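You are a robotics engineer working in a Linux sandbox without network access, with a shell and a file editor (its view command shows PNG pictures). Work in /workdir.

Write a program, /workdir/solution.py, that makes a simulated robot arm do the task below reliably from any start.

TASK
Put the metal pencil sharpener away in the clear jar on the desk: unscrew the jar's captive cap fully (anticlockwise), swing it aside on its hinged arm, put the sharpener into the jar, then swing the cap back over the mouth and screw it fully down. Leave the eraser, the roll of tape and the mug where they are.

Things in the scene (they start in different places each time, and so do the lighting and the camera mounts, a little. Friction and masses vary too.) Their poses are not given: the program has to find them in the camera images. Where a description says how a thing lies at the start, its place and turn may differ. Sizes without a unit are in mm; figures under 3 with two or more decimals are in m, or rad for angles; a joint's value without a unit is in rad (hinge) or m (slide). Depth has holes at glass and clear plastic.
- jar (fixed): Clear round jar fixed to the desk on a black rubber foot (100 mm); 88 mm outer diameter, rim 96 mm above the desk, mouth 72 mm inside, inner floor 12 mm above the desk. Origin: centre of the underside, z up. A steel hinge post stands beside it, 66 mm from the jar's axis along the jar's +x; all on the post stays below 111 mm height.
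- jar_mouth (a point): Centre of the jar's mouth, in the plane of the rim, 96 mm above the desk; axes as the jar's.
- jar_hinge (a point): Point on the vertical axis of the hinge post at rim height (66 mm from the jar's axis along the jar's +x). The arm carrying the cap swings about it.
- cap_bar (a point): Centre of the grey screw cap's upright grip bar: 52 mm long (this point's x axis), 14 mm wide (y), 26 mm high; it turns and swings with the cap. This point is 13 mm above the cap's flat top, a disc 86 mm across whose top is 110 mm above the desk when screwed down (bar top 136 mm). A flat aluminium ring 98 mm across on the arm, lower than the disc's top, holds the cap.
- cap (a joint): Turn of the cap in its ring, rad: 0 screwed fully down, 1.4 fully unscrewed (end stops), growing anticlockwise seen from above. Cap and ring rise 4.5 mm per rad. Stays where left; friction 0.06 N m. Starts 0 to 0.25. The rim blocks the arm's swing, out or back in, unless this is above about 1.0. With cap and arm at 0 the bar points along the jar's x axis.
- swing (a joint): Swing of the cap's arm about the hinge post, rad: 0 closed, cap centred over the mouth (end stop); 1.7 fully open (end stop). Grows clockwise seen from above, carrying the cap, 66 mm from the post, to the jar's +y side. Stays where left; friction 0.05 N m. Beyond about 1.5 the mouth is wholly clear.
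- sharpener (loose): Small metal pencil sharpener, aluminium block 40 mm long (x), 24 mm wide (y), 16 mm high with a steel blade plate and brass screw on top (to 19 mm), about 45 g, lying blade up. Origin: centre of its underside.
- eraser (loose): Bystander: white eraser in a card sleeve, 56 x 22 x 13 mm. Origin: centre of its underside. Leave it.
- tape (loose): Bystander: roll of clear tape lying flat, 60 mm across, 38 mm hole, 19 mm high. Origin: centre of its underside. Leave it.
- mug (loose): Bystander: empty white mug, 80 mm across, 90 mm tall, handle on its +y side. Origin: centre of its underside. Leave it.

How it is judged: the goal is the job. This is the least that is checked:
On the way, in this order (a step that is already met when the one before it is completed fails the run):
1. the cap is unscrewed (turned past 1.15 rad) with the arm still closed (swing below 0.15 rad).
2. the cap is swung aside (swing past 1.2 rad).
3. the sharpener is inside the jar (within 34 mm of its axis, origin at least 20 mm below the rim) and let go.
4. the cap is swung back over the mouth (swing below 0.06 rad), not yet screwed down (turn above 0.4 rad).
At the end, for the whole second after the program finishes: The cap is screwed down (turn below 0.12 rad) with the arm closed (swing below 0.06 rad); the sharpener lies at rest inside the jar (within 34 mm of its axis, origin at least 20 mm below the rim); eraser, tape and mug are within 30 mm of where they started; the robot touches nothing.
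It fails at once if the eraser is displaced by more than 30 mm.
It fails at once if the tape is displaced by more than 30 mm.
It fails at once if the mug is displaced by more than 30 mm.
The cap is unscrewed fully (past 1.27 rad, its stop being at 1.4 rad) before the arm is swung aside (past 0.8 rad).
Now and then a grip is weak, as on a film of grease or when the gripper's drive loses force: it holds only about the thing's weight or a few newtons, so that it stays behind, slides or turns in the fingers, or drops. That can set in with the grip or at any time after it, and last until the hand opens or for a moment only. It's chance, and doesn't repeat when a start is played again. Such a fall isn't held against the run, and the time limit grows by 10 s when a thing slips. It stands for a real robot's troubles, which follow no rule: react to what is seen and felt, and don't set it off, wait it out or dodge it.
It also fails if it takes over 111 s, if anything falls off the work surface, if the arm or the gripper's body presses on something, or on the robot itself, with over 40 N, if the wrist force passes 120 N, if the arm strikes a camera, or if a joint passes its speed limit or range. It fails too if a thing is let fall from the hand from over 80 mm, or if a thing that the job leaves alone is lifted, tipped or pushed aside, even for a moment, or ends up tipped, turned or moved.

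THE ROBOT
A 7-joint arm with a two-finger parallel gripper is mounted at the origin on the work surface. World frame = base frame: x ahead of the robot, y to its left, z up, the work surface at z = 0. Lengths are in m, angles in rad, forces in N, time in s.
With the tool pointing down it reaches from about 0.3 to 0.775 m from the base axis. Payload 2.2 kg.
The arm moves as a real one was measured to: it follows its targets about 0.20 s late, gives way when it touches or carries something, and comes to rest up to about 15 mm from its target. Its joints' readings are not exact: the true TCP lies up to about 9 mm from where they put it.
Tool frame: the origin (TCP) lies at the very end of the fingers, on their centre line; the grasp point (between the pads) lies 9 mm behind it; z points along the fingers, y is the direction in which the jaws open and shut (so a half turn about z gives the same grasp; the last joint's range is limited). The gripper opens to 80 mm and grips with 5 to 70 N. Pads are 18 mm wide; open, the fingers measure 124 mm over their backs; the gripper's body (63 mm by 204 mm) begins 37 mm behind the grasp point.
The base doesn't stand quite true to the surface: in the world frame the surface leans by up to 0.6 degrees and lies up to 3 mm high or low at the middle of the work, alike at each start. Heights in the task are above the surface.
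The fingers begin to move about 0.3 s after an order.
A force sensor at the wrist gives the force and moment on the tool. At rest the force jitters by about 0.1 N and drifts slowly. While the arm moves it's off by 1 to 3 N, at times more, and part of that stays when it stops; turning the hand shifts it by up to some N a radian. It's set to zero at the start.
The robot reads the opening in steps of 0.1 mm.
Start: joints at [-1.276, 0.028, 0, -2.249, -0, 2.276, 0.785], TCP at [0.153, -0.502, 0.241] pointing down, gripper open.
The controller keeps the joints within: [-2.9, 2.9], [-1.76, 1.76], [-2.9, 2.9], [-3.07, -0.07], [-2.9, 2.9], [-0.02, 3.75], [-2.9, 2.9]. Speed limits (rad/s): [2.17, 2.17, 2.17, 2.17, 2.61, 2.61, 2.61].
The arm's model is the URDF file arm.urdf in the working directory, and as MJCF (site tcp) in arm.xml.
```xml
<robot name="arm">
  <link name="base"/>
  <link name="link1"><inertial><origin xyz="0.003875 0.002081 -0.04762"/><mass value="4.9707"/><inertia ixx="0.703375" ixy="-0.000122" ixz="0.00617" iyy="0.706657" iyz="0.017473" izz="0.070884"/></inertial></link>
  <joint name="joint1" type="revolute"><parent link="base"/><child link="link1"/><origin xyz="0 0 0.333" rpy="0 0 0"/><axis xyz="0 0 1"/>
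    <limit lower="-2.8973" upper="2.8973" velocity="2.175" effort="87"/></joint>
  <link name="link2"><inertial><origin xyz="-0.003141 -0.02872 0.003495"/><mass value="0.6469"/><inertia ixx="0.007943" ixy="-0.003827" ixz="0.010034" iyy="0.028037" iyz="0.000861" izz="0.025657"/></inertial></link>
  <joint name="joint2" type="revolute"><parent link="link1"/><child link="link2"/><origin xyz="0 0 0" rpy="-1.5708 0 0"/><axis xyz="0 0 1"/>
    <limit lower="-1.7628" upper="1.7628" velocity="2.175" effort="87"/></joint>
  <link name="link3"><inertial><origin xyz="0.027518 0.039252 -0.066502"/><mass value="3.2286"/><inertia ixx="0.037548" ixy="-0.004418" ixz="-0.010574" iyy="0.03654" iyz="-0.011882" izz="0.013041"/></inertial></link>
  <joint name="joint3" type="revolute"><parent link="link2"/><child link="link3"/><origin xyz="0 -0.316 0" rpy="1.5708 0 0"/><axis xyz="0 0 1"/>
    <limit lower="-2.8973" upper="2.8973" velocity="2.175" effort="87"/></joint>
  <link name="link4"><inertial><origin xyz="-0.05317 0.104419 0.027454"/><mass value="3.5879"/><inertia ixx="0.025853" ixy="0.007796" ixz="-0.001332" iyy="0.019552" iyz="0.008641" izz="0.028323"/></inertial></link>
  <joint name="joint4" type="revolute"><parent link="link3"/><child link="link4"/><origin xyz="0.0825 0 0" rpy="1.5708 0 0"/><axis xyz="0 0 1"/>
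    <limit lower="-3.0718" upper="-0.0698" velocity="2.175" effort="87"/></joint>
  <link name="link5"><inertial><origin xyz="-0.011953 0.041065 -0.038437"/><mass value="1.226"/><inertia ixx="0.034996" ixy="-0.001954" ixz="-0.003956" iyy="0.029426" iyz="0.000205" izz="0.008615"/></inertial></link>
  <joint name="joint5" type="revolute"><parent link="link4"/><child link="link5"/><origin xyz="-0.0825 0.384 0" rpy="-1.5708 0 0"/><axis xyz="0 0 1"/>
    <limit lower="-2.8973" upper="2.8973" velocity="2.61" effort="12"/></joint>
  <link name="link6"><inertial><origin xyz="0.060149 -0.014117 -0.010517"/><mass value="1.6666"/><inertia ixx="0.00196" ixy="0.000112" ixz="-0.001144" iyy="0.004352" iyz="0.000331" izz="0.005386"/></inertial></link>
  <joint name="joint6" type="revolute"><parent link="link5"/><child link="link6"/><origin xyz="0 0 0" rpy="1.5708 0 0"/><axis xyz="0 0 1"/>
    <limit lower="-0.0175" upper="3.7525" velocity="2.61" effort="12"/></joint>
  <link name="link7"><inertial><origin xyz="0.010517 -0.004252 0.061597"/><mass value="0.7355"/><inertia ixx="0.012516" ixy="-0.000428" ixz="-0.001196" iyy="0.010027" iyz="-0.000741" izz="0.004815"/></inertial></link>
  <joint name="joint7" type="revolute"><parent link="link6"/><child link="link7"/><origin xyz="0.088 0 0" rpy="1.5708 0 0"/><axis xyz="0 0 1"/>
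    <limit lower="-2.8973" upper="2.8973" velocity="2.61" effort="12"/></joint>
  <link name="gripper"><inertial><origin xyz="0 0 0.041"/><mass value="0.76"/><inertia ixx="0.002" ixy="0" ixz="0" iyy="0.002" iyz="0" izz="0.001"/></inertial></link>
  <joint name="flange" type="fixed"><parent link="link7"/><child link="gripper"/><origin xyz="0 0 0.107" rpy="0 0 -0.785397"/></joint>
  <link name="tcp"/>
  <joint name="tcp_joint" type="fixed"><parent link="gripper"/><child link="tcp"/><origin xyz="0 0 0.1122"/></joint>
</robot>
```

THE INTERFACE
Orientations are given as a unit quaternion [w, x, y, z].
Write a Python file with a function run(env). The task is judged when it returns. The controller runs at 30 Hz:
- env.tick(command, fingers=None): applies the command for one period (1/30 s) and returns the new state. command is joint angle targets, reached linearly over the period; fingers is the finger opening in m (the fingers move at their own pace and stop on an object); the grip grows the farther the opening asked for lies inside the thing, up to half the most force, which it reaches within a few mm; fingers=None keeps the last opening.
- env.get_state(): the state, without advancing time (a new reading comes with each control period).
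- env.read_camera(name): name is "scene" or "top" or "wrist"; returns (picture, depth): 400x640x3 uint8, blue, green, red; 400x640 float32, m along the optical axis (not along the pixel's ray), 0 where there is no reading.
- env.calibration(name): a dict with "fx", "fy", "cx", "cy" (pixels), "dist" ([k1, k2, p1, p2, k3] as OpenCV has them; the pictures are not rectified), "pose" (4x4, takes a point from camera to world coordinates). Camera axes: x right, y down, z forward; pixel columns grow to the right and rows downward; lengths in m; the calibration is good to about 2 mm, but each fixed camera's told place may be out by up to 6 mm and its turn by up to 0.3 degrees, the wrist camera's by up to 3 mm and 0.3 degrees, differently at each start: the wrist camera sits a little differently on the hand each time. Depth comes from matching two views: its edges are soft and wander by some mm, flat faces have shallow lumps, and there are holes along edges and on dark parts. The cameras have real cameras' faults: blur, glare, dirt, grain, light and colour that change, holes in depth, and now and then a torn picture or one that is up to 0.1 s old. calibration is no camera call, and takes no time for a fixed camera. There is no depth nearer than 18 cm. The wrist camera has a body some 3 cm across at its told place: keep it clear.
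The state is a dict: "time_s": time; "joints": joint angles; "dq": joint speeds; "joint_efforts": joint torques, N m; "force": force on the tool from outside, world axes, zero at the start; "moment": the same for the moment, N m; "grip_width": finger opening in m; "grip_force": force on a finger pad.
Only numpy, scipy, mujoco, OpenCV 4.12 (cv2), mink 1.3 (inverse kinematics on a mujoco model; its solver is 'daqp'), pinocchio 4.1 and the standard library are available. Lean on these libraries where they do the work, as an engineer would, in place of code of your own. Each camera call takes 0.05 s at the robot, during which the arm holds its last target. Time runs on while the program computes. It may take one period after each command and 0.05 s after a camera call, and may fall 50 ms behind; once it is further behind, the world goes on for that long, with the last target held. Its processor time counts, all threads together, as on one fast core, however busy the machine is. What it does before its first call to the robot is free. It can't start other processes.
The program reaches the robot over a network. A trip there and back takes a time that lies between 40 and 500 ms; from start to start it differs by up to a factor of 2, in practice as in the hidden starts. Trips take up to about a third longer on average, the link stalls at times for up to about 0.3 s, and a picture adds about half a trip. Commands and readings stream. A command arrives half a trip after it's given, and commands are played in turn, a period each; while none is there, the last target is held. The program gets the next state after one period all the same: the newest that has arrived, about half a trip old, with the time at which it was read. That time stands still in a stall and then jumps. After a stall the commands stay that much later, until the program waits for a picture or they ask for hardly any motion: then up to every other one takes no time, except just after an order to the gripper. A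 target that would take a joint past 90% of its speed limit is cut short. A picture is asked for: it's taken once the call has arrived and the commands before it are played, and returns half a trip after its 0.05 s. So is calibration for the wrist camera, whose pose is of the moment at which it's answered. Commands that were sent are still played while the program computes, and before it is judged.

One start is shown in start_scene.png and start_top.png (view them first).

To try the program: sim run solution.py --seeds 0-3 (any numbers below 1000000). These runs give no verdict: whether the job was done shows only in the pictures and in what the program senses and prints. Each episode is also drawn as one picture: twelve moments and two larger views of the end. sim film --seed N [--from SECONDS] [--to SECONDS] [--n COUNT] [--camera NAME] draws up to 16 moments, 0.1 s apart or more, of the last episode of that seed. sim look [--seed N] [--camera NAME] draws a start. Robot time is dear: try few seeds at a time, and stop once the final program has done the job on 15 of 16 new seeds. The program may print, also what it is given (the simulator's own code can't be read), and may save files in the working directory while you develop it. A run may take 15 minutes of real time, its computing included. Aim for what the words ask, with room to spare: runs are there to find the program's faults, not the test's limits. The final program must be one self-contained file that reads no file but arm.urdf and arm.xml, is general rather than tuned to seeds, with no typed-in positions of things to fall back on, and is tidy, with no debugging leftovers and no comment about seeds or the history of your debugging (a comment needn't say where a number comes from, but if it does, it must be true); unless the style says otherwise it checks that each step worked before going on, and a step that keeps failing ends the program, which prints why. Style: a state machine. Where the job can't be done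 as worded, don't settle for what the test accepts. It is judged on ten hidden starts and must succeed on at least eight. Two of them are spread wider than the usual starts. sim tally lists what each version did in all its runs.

View /workdir/start_scene.png

View /workdir/start_top.png

```bash
cd /workdir; ls -la; cat arm.xml; sim --help; nproc
```

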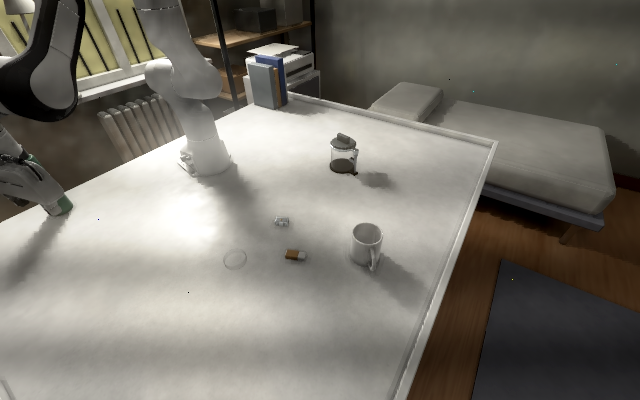

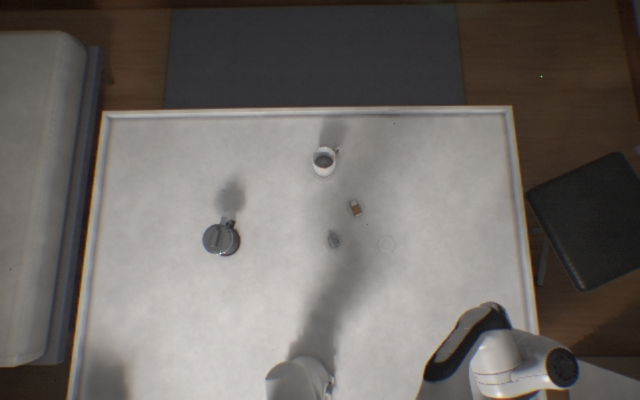

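```text
total 544
drwxr-xr-x  3 agent agent   4096 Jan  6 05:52 .
drwxr-xr-x 23 root  root    4096 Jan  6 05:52 ..
-rw-r--r--  1 agent agent   3571 Jan  1  1970 arm.urdf
-rw-r--r--  1 agent agent   2540 Jan  1  1970 arm.xml
drwxr-xr-x  2 agent agent   4096 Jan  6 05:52 pics
-rw-r--r--  1 agent agent 264921 Jan  1  1970 start_scene.png
-rw-r--r--  1 agent agent 268678 Jan  1  1970 start_top.png
<mujoco model="arm">
  <compiler angle="radian" eulerseq="XYZ"/>
  <worldbody>
    <body name="link1" pos="0 0 0.333" euler="0 0 0">
      <joint name="joint1" axis="0 0 1" range="-2.8973 2.8973" armature="0.17"/>
      <inertial pos="0.003875 0.002081 -0.04762" mass="4.9707" fullinertia="0.703375 0.706657 0.070884 -0.000122 0.00617 0.017473"/>
      <body name="link2" pos="0 0 0" euler="-1.5708 0 0">
        <joint name="joint2" axis="0 0 1" range="-1.7628 1.7628" armature="0.142"/>
        <inertial pos="-0.003141 -0.02872 0.003495" mass="0.6469" fullinertia="0.007943 0.028037 0.025657 -0.003827 0.010034 0.000861"/>
        <body name="link3" pos="0 -0.316 0" euler="1.5708 0 0">
          <joint name="joint3" axis="0 0 1" range="-2.8973 2.8973" armature="0.112"/>
          <inertial pos="0.027518 0.039252 -0.066502" mass="3.2286" fullinertia="0.037548 0.03654 0.013041 -0.004418 -0.010574 -0.011882"/>
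          <body name="link4" pos="0.0825 0 0" euler="1.5708 0 0">
            <joint name="joint4" axis="0 0 1" range="-3.0718 -0.0698" armature="0.115"/>
            <inertial pos="-0.05317 0.104419 0.027454" mass="3.5879" fullinertia="0.025853 0.019552 0.028323 0.007796 -0.001332 0.008641"/>
            <body name="link5" pos="-0.0825 0.384 0" euler="-1.5708 0 0">
              <joint name="joint5" axis="0 0 1" range="-2.8973 2.8973" armature="0.0456"/>
              <inertial pos="-0.011953 0.041065 -0.038437" mass="1.226" fullinertia="0.034996 0.029426 0.008615 -0.001954 -0.003956 0.000205"/>
              <body name="link6" pos="0 0 0" euler="1.5708 0 0">
                <joint name="joint6" axis="0 0 1" range="-0.0175 3.7525" armature="0.0421"/>
                <inertial pos="0.060149 -0.014117 -0.010517" mass="1.6666" fullinertia="0.00196 0.004352 0.005386 0.000112 -0.001144 0.000331"/>
                <body name="link7" pos="0.088 0 0" euler="1.5708 0 0">
                  <joint name="joint7" axis="0 0 1" range="-2.8973 2.8973" armature="0.0293"/>
                  <inertial pos="0.010517 -0.004252 0.061597" mass="0.7355" fullinertia="0.012516 0.010027 0.004815 -0.000428 -0.001196 -0.000741"/>
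                  <body name="gripper" pos="0 0 0.107" euler="0 0 -0.785397">
                    <inertial pos="0 0 0.041" mass="0.76" diaginertia="0.002 0.002 0.001"/>
                    <site name="tcp" pos="0 0 0.1122"/>
                  </body>
                </body>
              </body>
            </body>
          </body>
        </body>
      </body>
    </body>
  </worldbody>
</mujoco>usage: sim [-h] {run,look,film,tally} ...

positional arguments:
  {run,look,film,tally}

options:
  -h, --help            show this help message and exit
4
```

```bash
cd /workdir; sim run --help; sim look --help; sim film --help; sim tally; ls pics; for s in 1 2 3 4 5 6; do sim look --seed $s --camera top; done; python -c "import matplotlib; print('mpl')"; python -V
```

```text
usage: sim run [-h] [--seeds SEEDS] [--film] program

positional arguments:
  program

options:
  -h, --help     show this help message and exit
  --seeds SEEDS
  --film
usage: sim look [-h] [--seed SEED] [--camera CAMERA]

options:
  -h, --help       show this help message and exit
  --seed SEED
  --camera CAMERA
usage: sim film [-h] [--seed SEED] [--from START] [--to STOP] [--n N]
                [--camera CAMERA]

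options:
  -h, --help       show this help message and exit
  --seed SEED
  --from START
  --to STOP
  --n N
  --camera CAMERA
no runs yet
picture: /workdir/pics/look_1.png
picture: /workdir/pics/look_2.png
picture: /workdir/pics/look_3.png
picture: /workdir/pics/look_4.png
picture: /workdir/pics/look_5.png
picture: /workdir/pics/look_6.png
Python 3.13.15
Traceback (most recent call last):
  File "<string>", line 1, in <module>
    import matplotlib; print('mpl')
    ^^^^^^^^^^^^^^^^^
ModuleNotFoundError: No module named 'matplotlib'
```

```bash
cd /workdir; for s in 7 8 9 10 11 12; do sim look --seed $s --camera top; done; python -c "
import cv2,numpy as np
im=[cv2.imread(f'pics/look_{i}.png') for i in range(1,13)]
print(im[0].shape)
im=[i[80:400,60:580] for i in im]
cv2.imwrite('pics/m.png',np.vstack([np.hstack(im[i:i+3]) for i in range(0,12,3)]))"; sim look --seed 1 --camera wrist
```

View /workdir/pics/m.png

View /workdir/pics/look_1.png

```text
picture: /workdir/pics/look_7.png
picture: /workdir/pics/look_8.png
picture: /workdir/pics/look_9.png
picture: /workdir/pics/look_10.png
picture: /workdir/pics/look_11.png
picture: /workdir/pics/look_12.png
(400, 640, 3)
picture: /workdir/pics/look_13.png
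```

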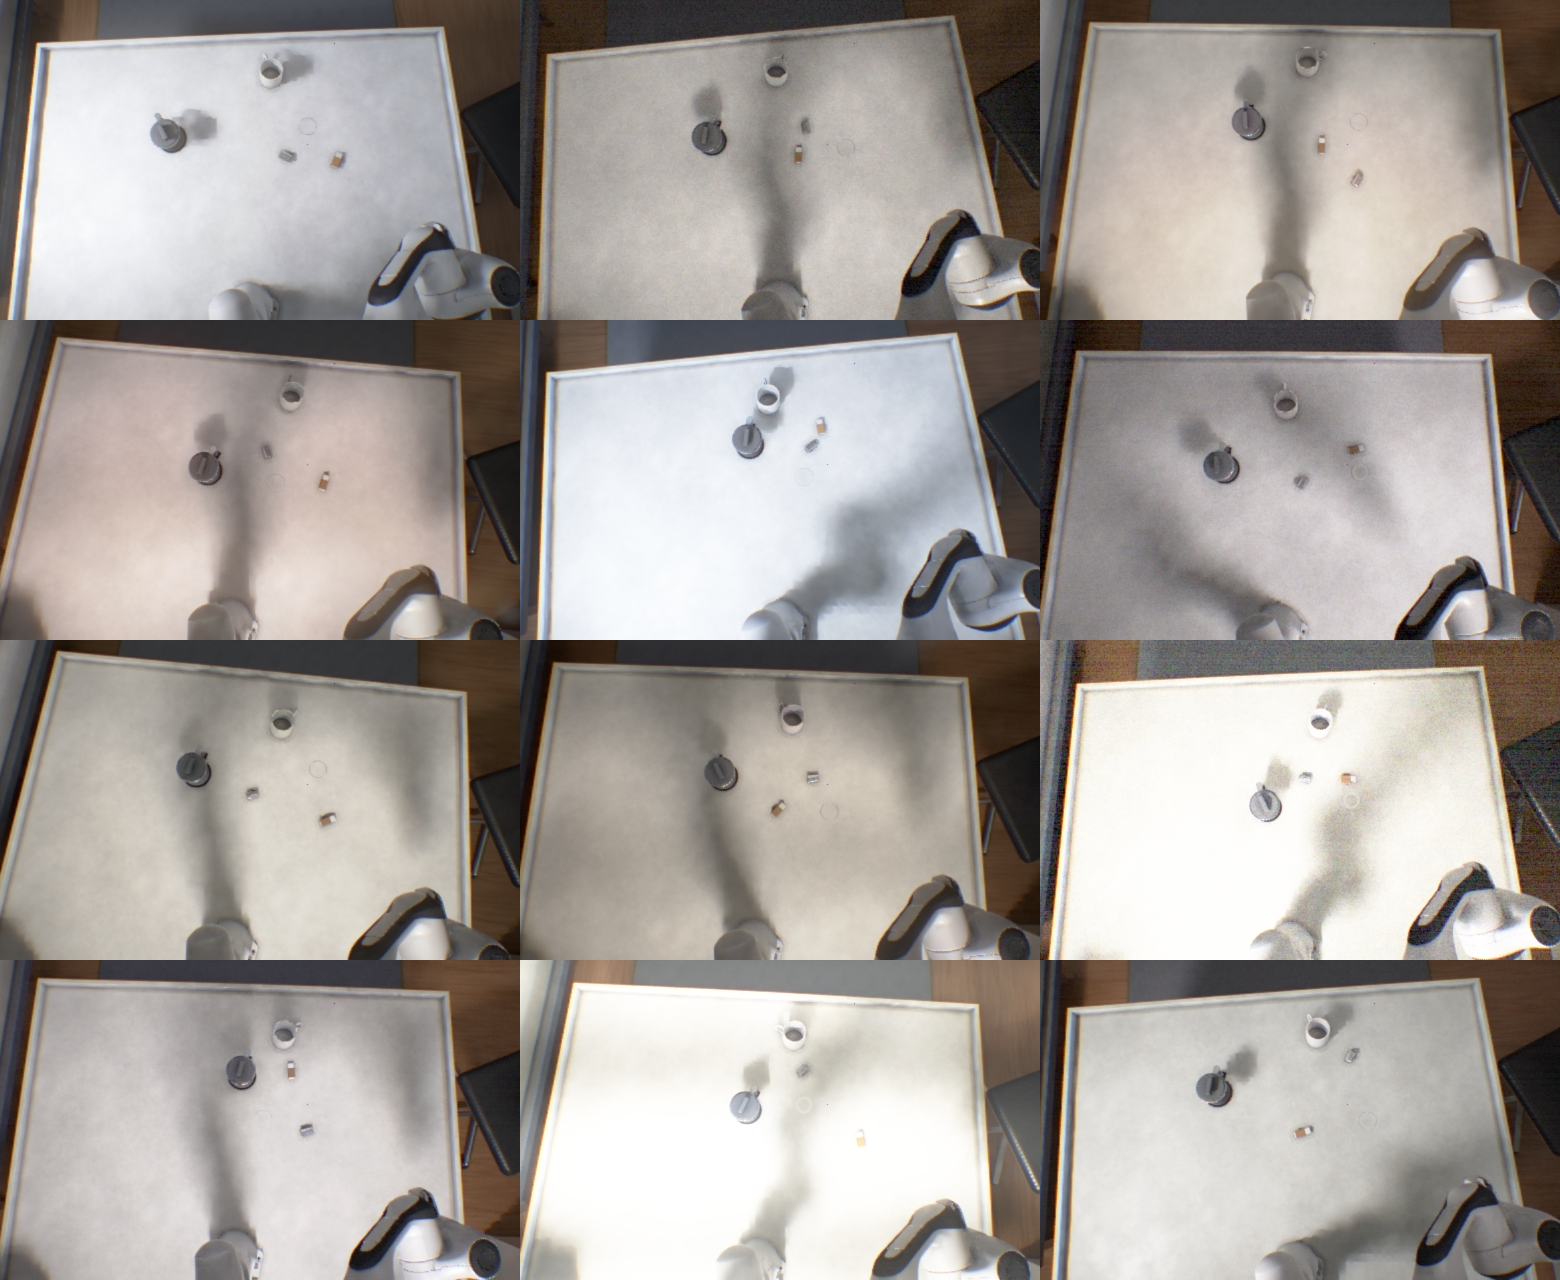

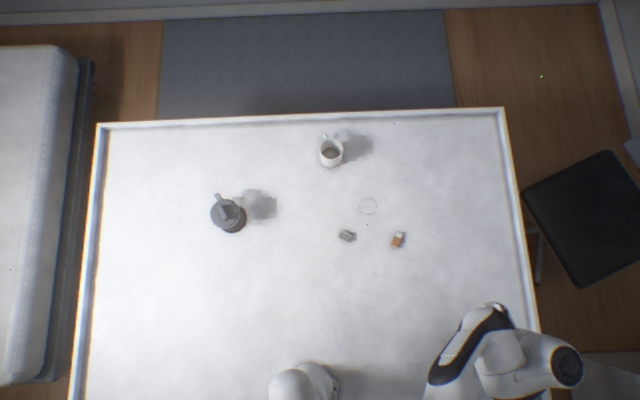

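```bash
cd /workdir; mkdir -p data; cat > probe0.py <<'E'
import numpy as np, pickle, time, os
def run(env):
    d={}
    for n in ("top","scene","wrist"):
        t=env.get_state()["time_s"]
        d[n]=(env.read_camera(n),env.calibration(n))
        print(n,t,d[n][1])
    d['s']=env.get_state(); print(d['s'])
    pickle.dump(d,open(f"data/p0_{len(os.listdir('data'))}.pkl","wb"))
E
sim run probe0.py --seeds 0; ls data
```

View /workdir/pics/look_13.png

```text
seed 0: ran (2.16 s)
  peaks (forces smoothed over 0.04 s; joint_speed as a share of its limit): {'wrist_N': 0.05, 'joint_speed': 0.0}
  printed:
    top 0.0 {'fx': 360.225, 'fy': 359.85833333333335, 'cx': 321.23333333333335, 'cy': 200.35000000000002, 'dist': array([-5.334e-02,  6.130e-02,  9.000e-05,  2.300e-04, -2.032e-02]), 'pose': array([[-0.02545448, -0.97812472,  0.20645606,  0.3443455 ],
           [-0.99962138,  0.02706285,  0.00496958, -0.07625181],
           [-0.01044816, -0.20625139, -0.97844325,  1.21197493],
           [ 0.        ,  0.        ,  0.        ,  1.        ]])}
    scene 0.175 {'fx': 275.22222222222223, 'fy': 275.22222222222223, 'cx': 319.5, 'cy': 199.5, 'dist': array([-0.0033,  0.0014,  0.    ,  0.    ,  0.    ]), 'pose': array([[ 0.82934588,  0.39588706, -0.39428269,  0.87199957],
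           [ 0.55872669, -0.5836452 ,  0.58922217, -0.51080392],
           [ 0.00314424, -0.70896524, -0.70523641,  0.631331  ],
           [ 0.        ,  0.        ,  0.        ,  1.        ]])}
    wrist 0.425 {'fx': 606.6, 'fy': 606.6, 'cx': 328.2, 'cy': 203.1, 'dist': array([0.0331, 0.    , 0.    , 0.    , 0.    ]), 'pose': array([[-9.56698778e-01, -2.74840710e-01, -9.58646542e-02,
             1.61456242e-01],
           [-2.91079589e-01,  9.02931537e-01,  3.16207705e-01,
            -5.74588036e-01],
           [-3.47530852e-04,  3.30419770e-01, -9.43834019e-01,
             3.34069519e-01],
           [ 0.00000000e+00,  0.00000000e+00,  0.00000000e+00,
             1.00000000e+00]])}
    {'time_s': 0.8, 'joints': array([-1.27603891e+00,  2.83991831e-02,  1.01149360e-04, -2.24802457e+00,
            2.96114629e-06,  2.27631854e+00,  7.85401014e-01]), 'dq': array([ 4.17353842e-04, -3.99640009e-04, -8.90064677e-05,  5.72841289e-04,
           -1.09519947e-03, -3.89297502e-04, -2.93831234e-04]), 'joint_efforts': array([-9.76750175e-03, -2.89951073e+01,  3.62815638e-02,  2.09747356e+01,
            4.87776025e-01,  2.28559019e+00,  1.52461713e-02]), 'force': array([-0.13250442,  0.05843504,  0.17937792]), 'moment': array([-0.00417448,  0.00384483,  0.00238092]), 'grip_force': 0.0, 'grip_width': 0.08052000000000001}
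1 run
p0_0.pkl
```

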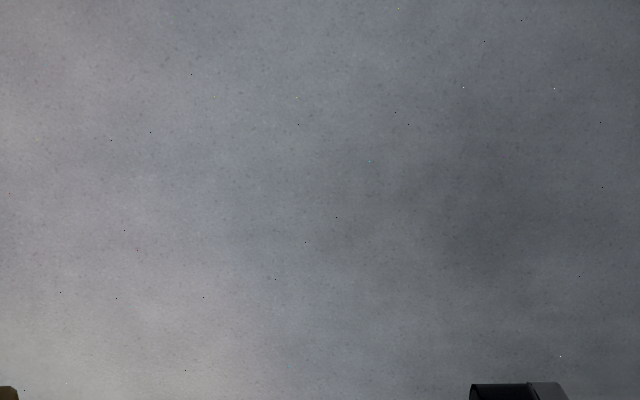

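```bash
cd /workdir; cat > an.py <<'E'
import numpy as np, cv2, pickle, mujoco
np.set_printoptions(precision=4,suppress=True,linewidth=160)
m=mujoco.MjModel.from_xml_path('arm.xml'); dd=mujoco.MjData(m)
def fk(q):
    dd.qpos[:]=q; mujoco.mj_kinematics(m,dd); T=np.eye(4); T[:3,:3]=dd.site_xmat[0].reshape(3,3); T[:3,3]=dd.site_xpos[0]; return T
def cloud(dep,c):
    K=np.array([[c['fx'],0,c['cx']],[0,c['fy'],c['cy']],[0,0,1]])
    uv=np.stack(np.meshgrid(np.arange(640.),np.arange(400.)),-1).reshape(-1,1,2)
    r=cv2.undistortPoints(uv,K,c['dist']).reshape(400,640,2)
    P=np.dstack([r*dep[...,None],dep])
    return P@c['pose'][:3,:3].T+c['pose'][:3,3]
def hm(P,dep,lo,hi):
    v=cv2.applyColorMap(np.clip((P[...,2]-lo)/(hi-lo)*255,0,255).astype('u1'),cv2.COLORMAP_TURBO); v[dep==0]=0; return v
E
python -c "
from an import *
d=pickle.load(open('data/p0_0.pkl','rb'))
T=fk(d['s']['joints']);print(T);print(np.linalg.inv(T)@d['wrist'][1]['pose'])
o=[]
for n in ('top','scene','wrist'):
    (im,dep),c=d[n]; P=cloud(dep,c); o.append(np.hstack([im,hm(P,dep,-.02,.03),hm(P,dep,0,.15)]))
cv2.imwrite('pics/m.png',np.vstack(o))
"
```

View /workdir/pics/m.png

```text
[[ 0.2906 -0.9568 -0.      0.1526]
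 [-0.9568 -0.2906  0.0001 -0.5026]
 [-0.0001 -0.     -1.      0.2411]
 [ 0.      0.      0.      1.    ]]
[[ 0.0005 -0.9439 -0.3303  0.0715]
 [ 1.      0.0006 -0.0002  0.0125]
 [ 0.0003 -0.3303  0.9439 -0.093 ]
 [ 0.      0.      0.      1.    ]]
```

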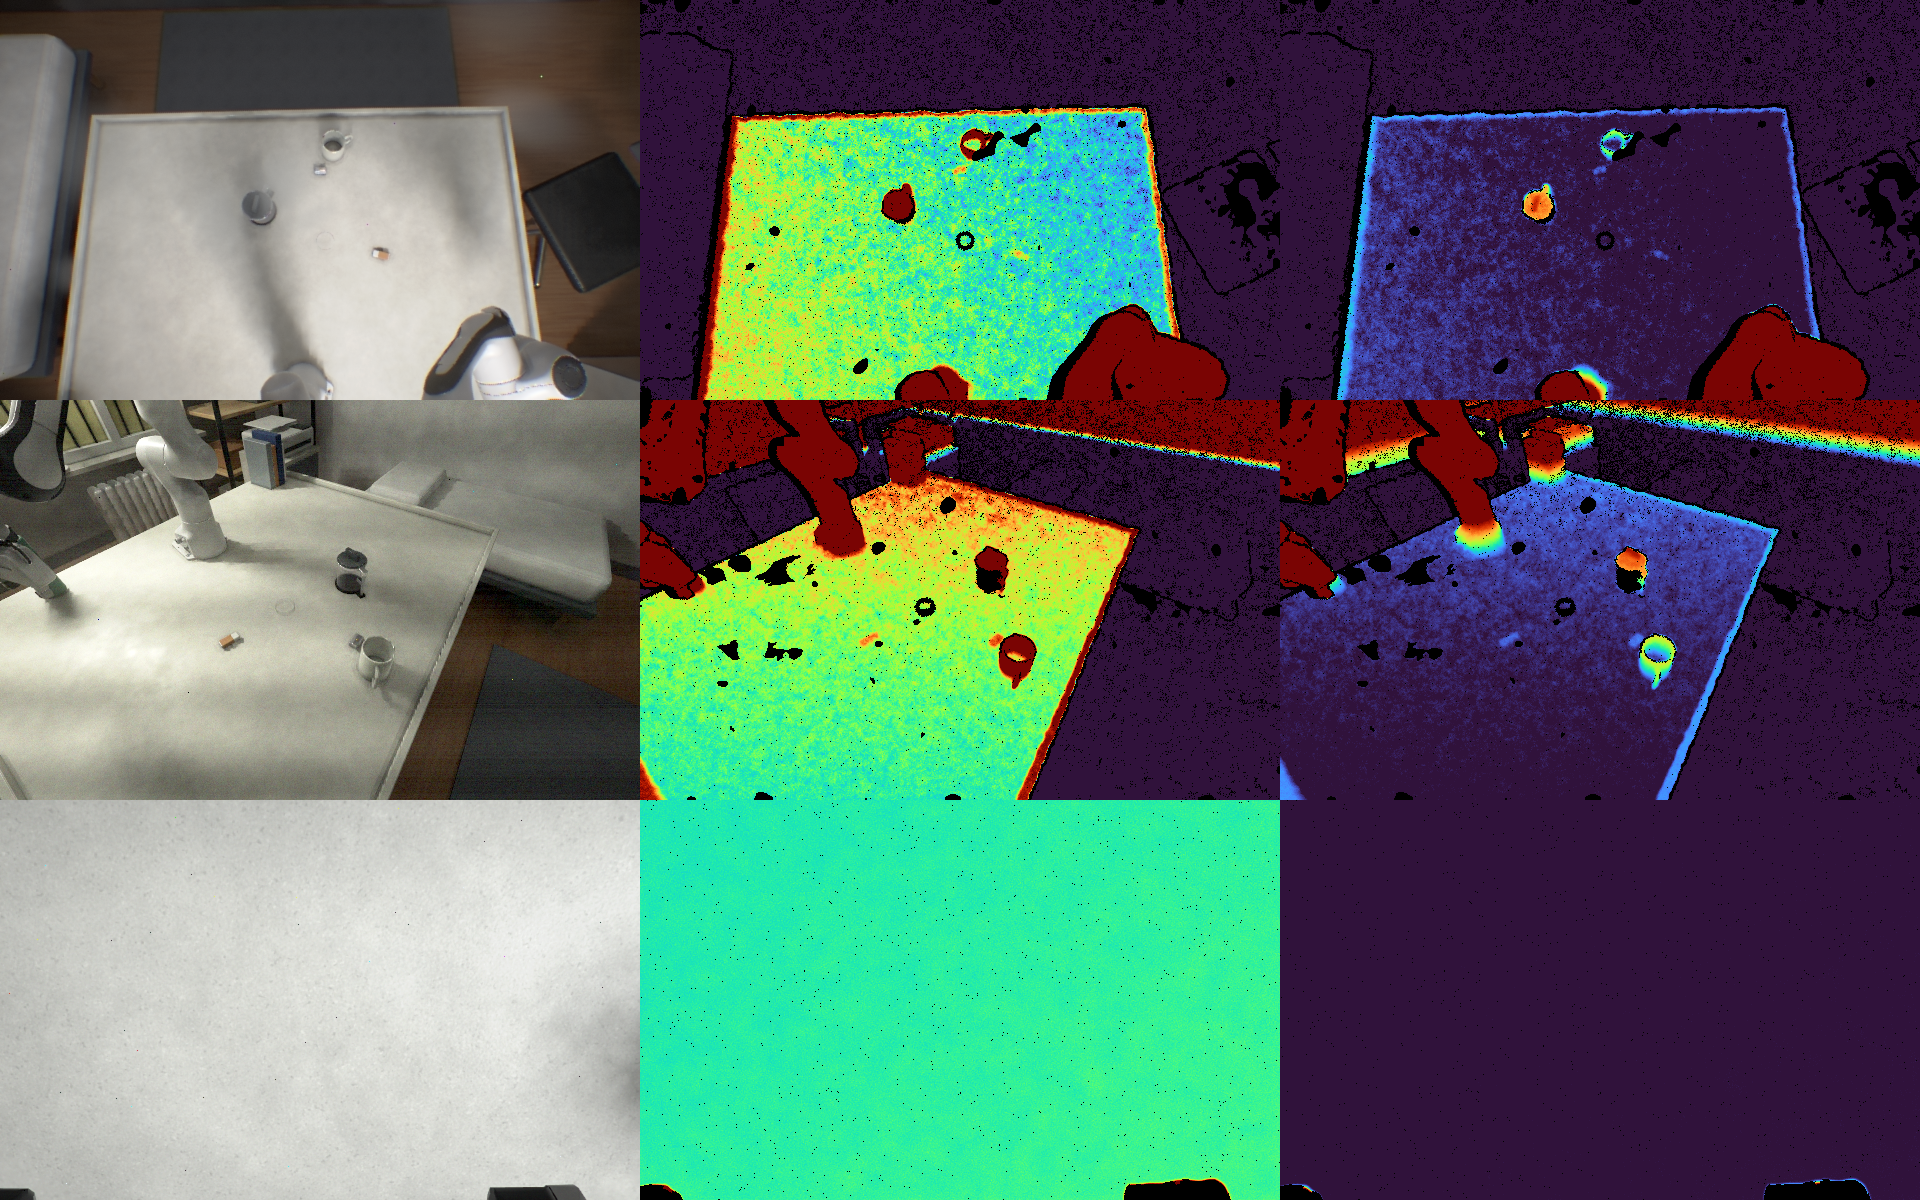

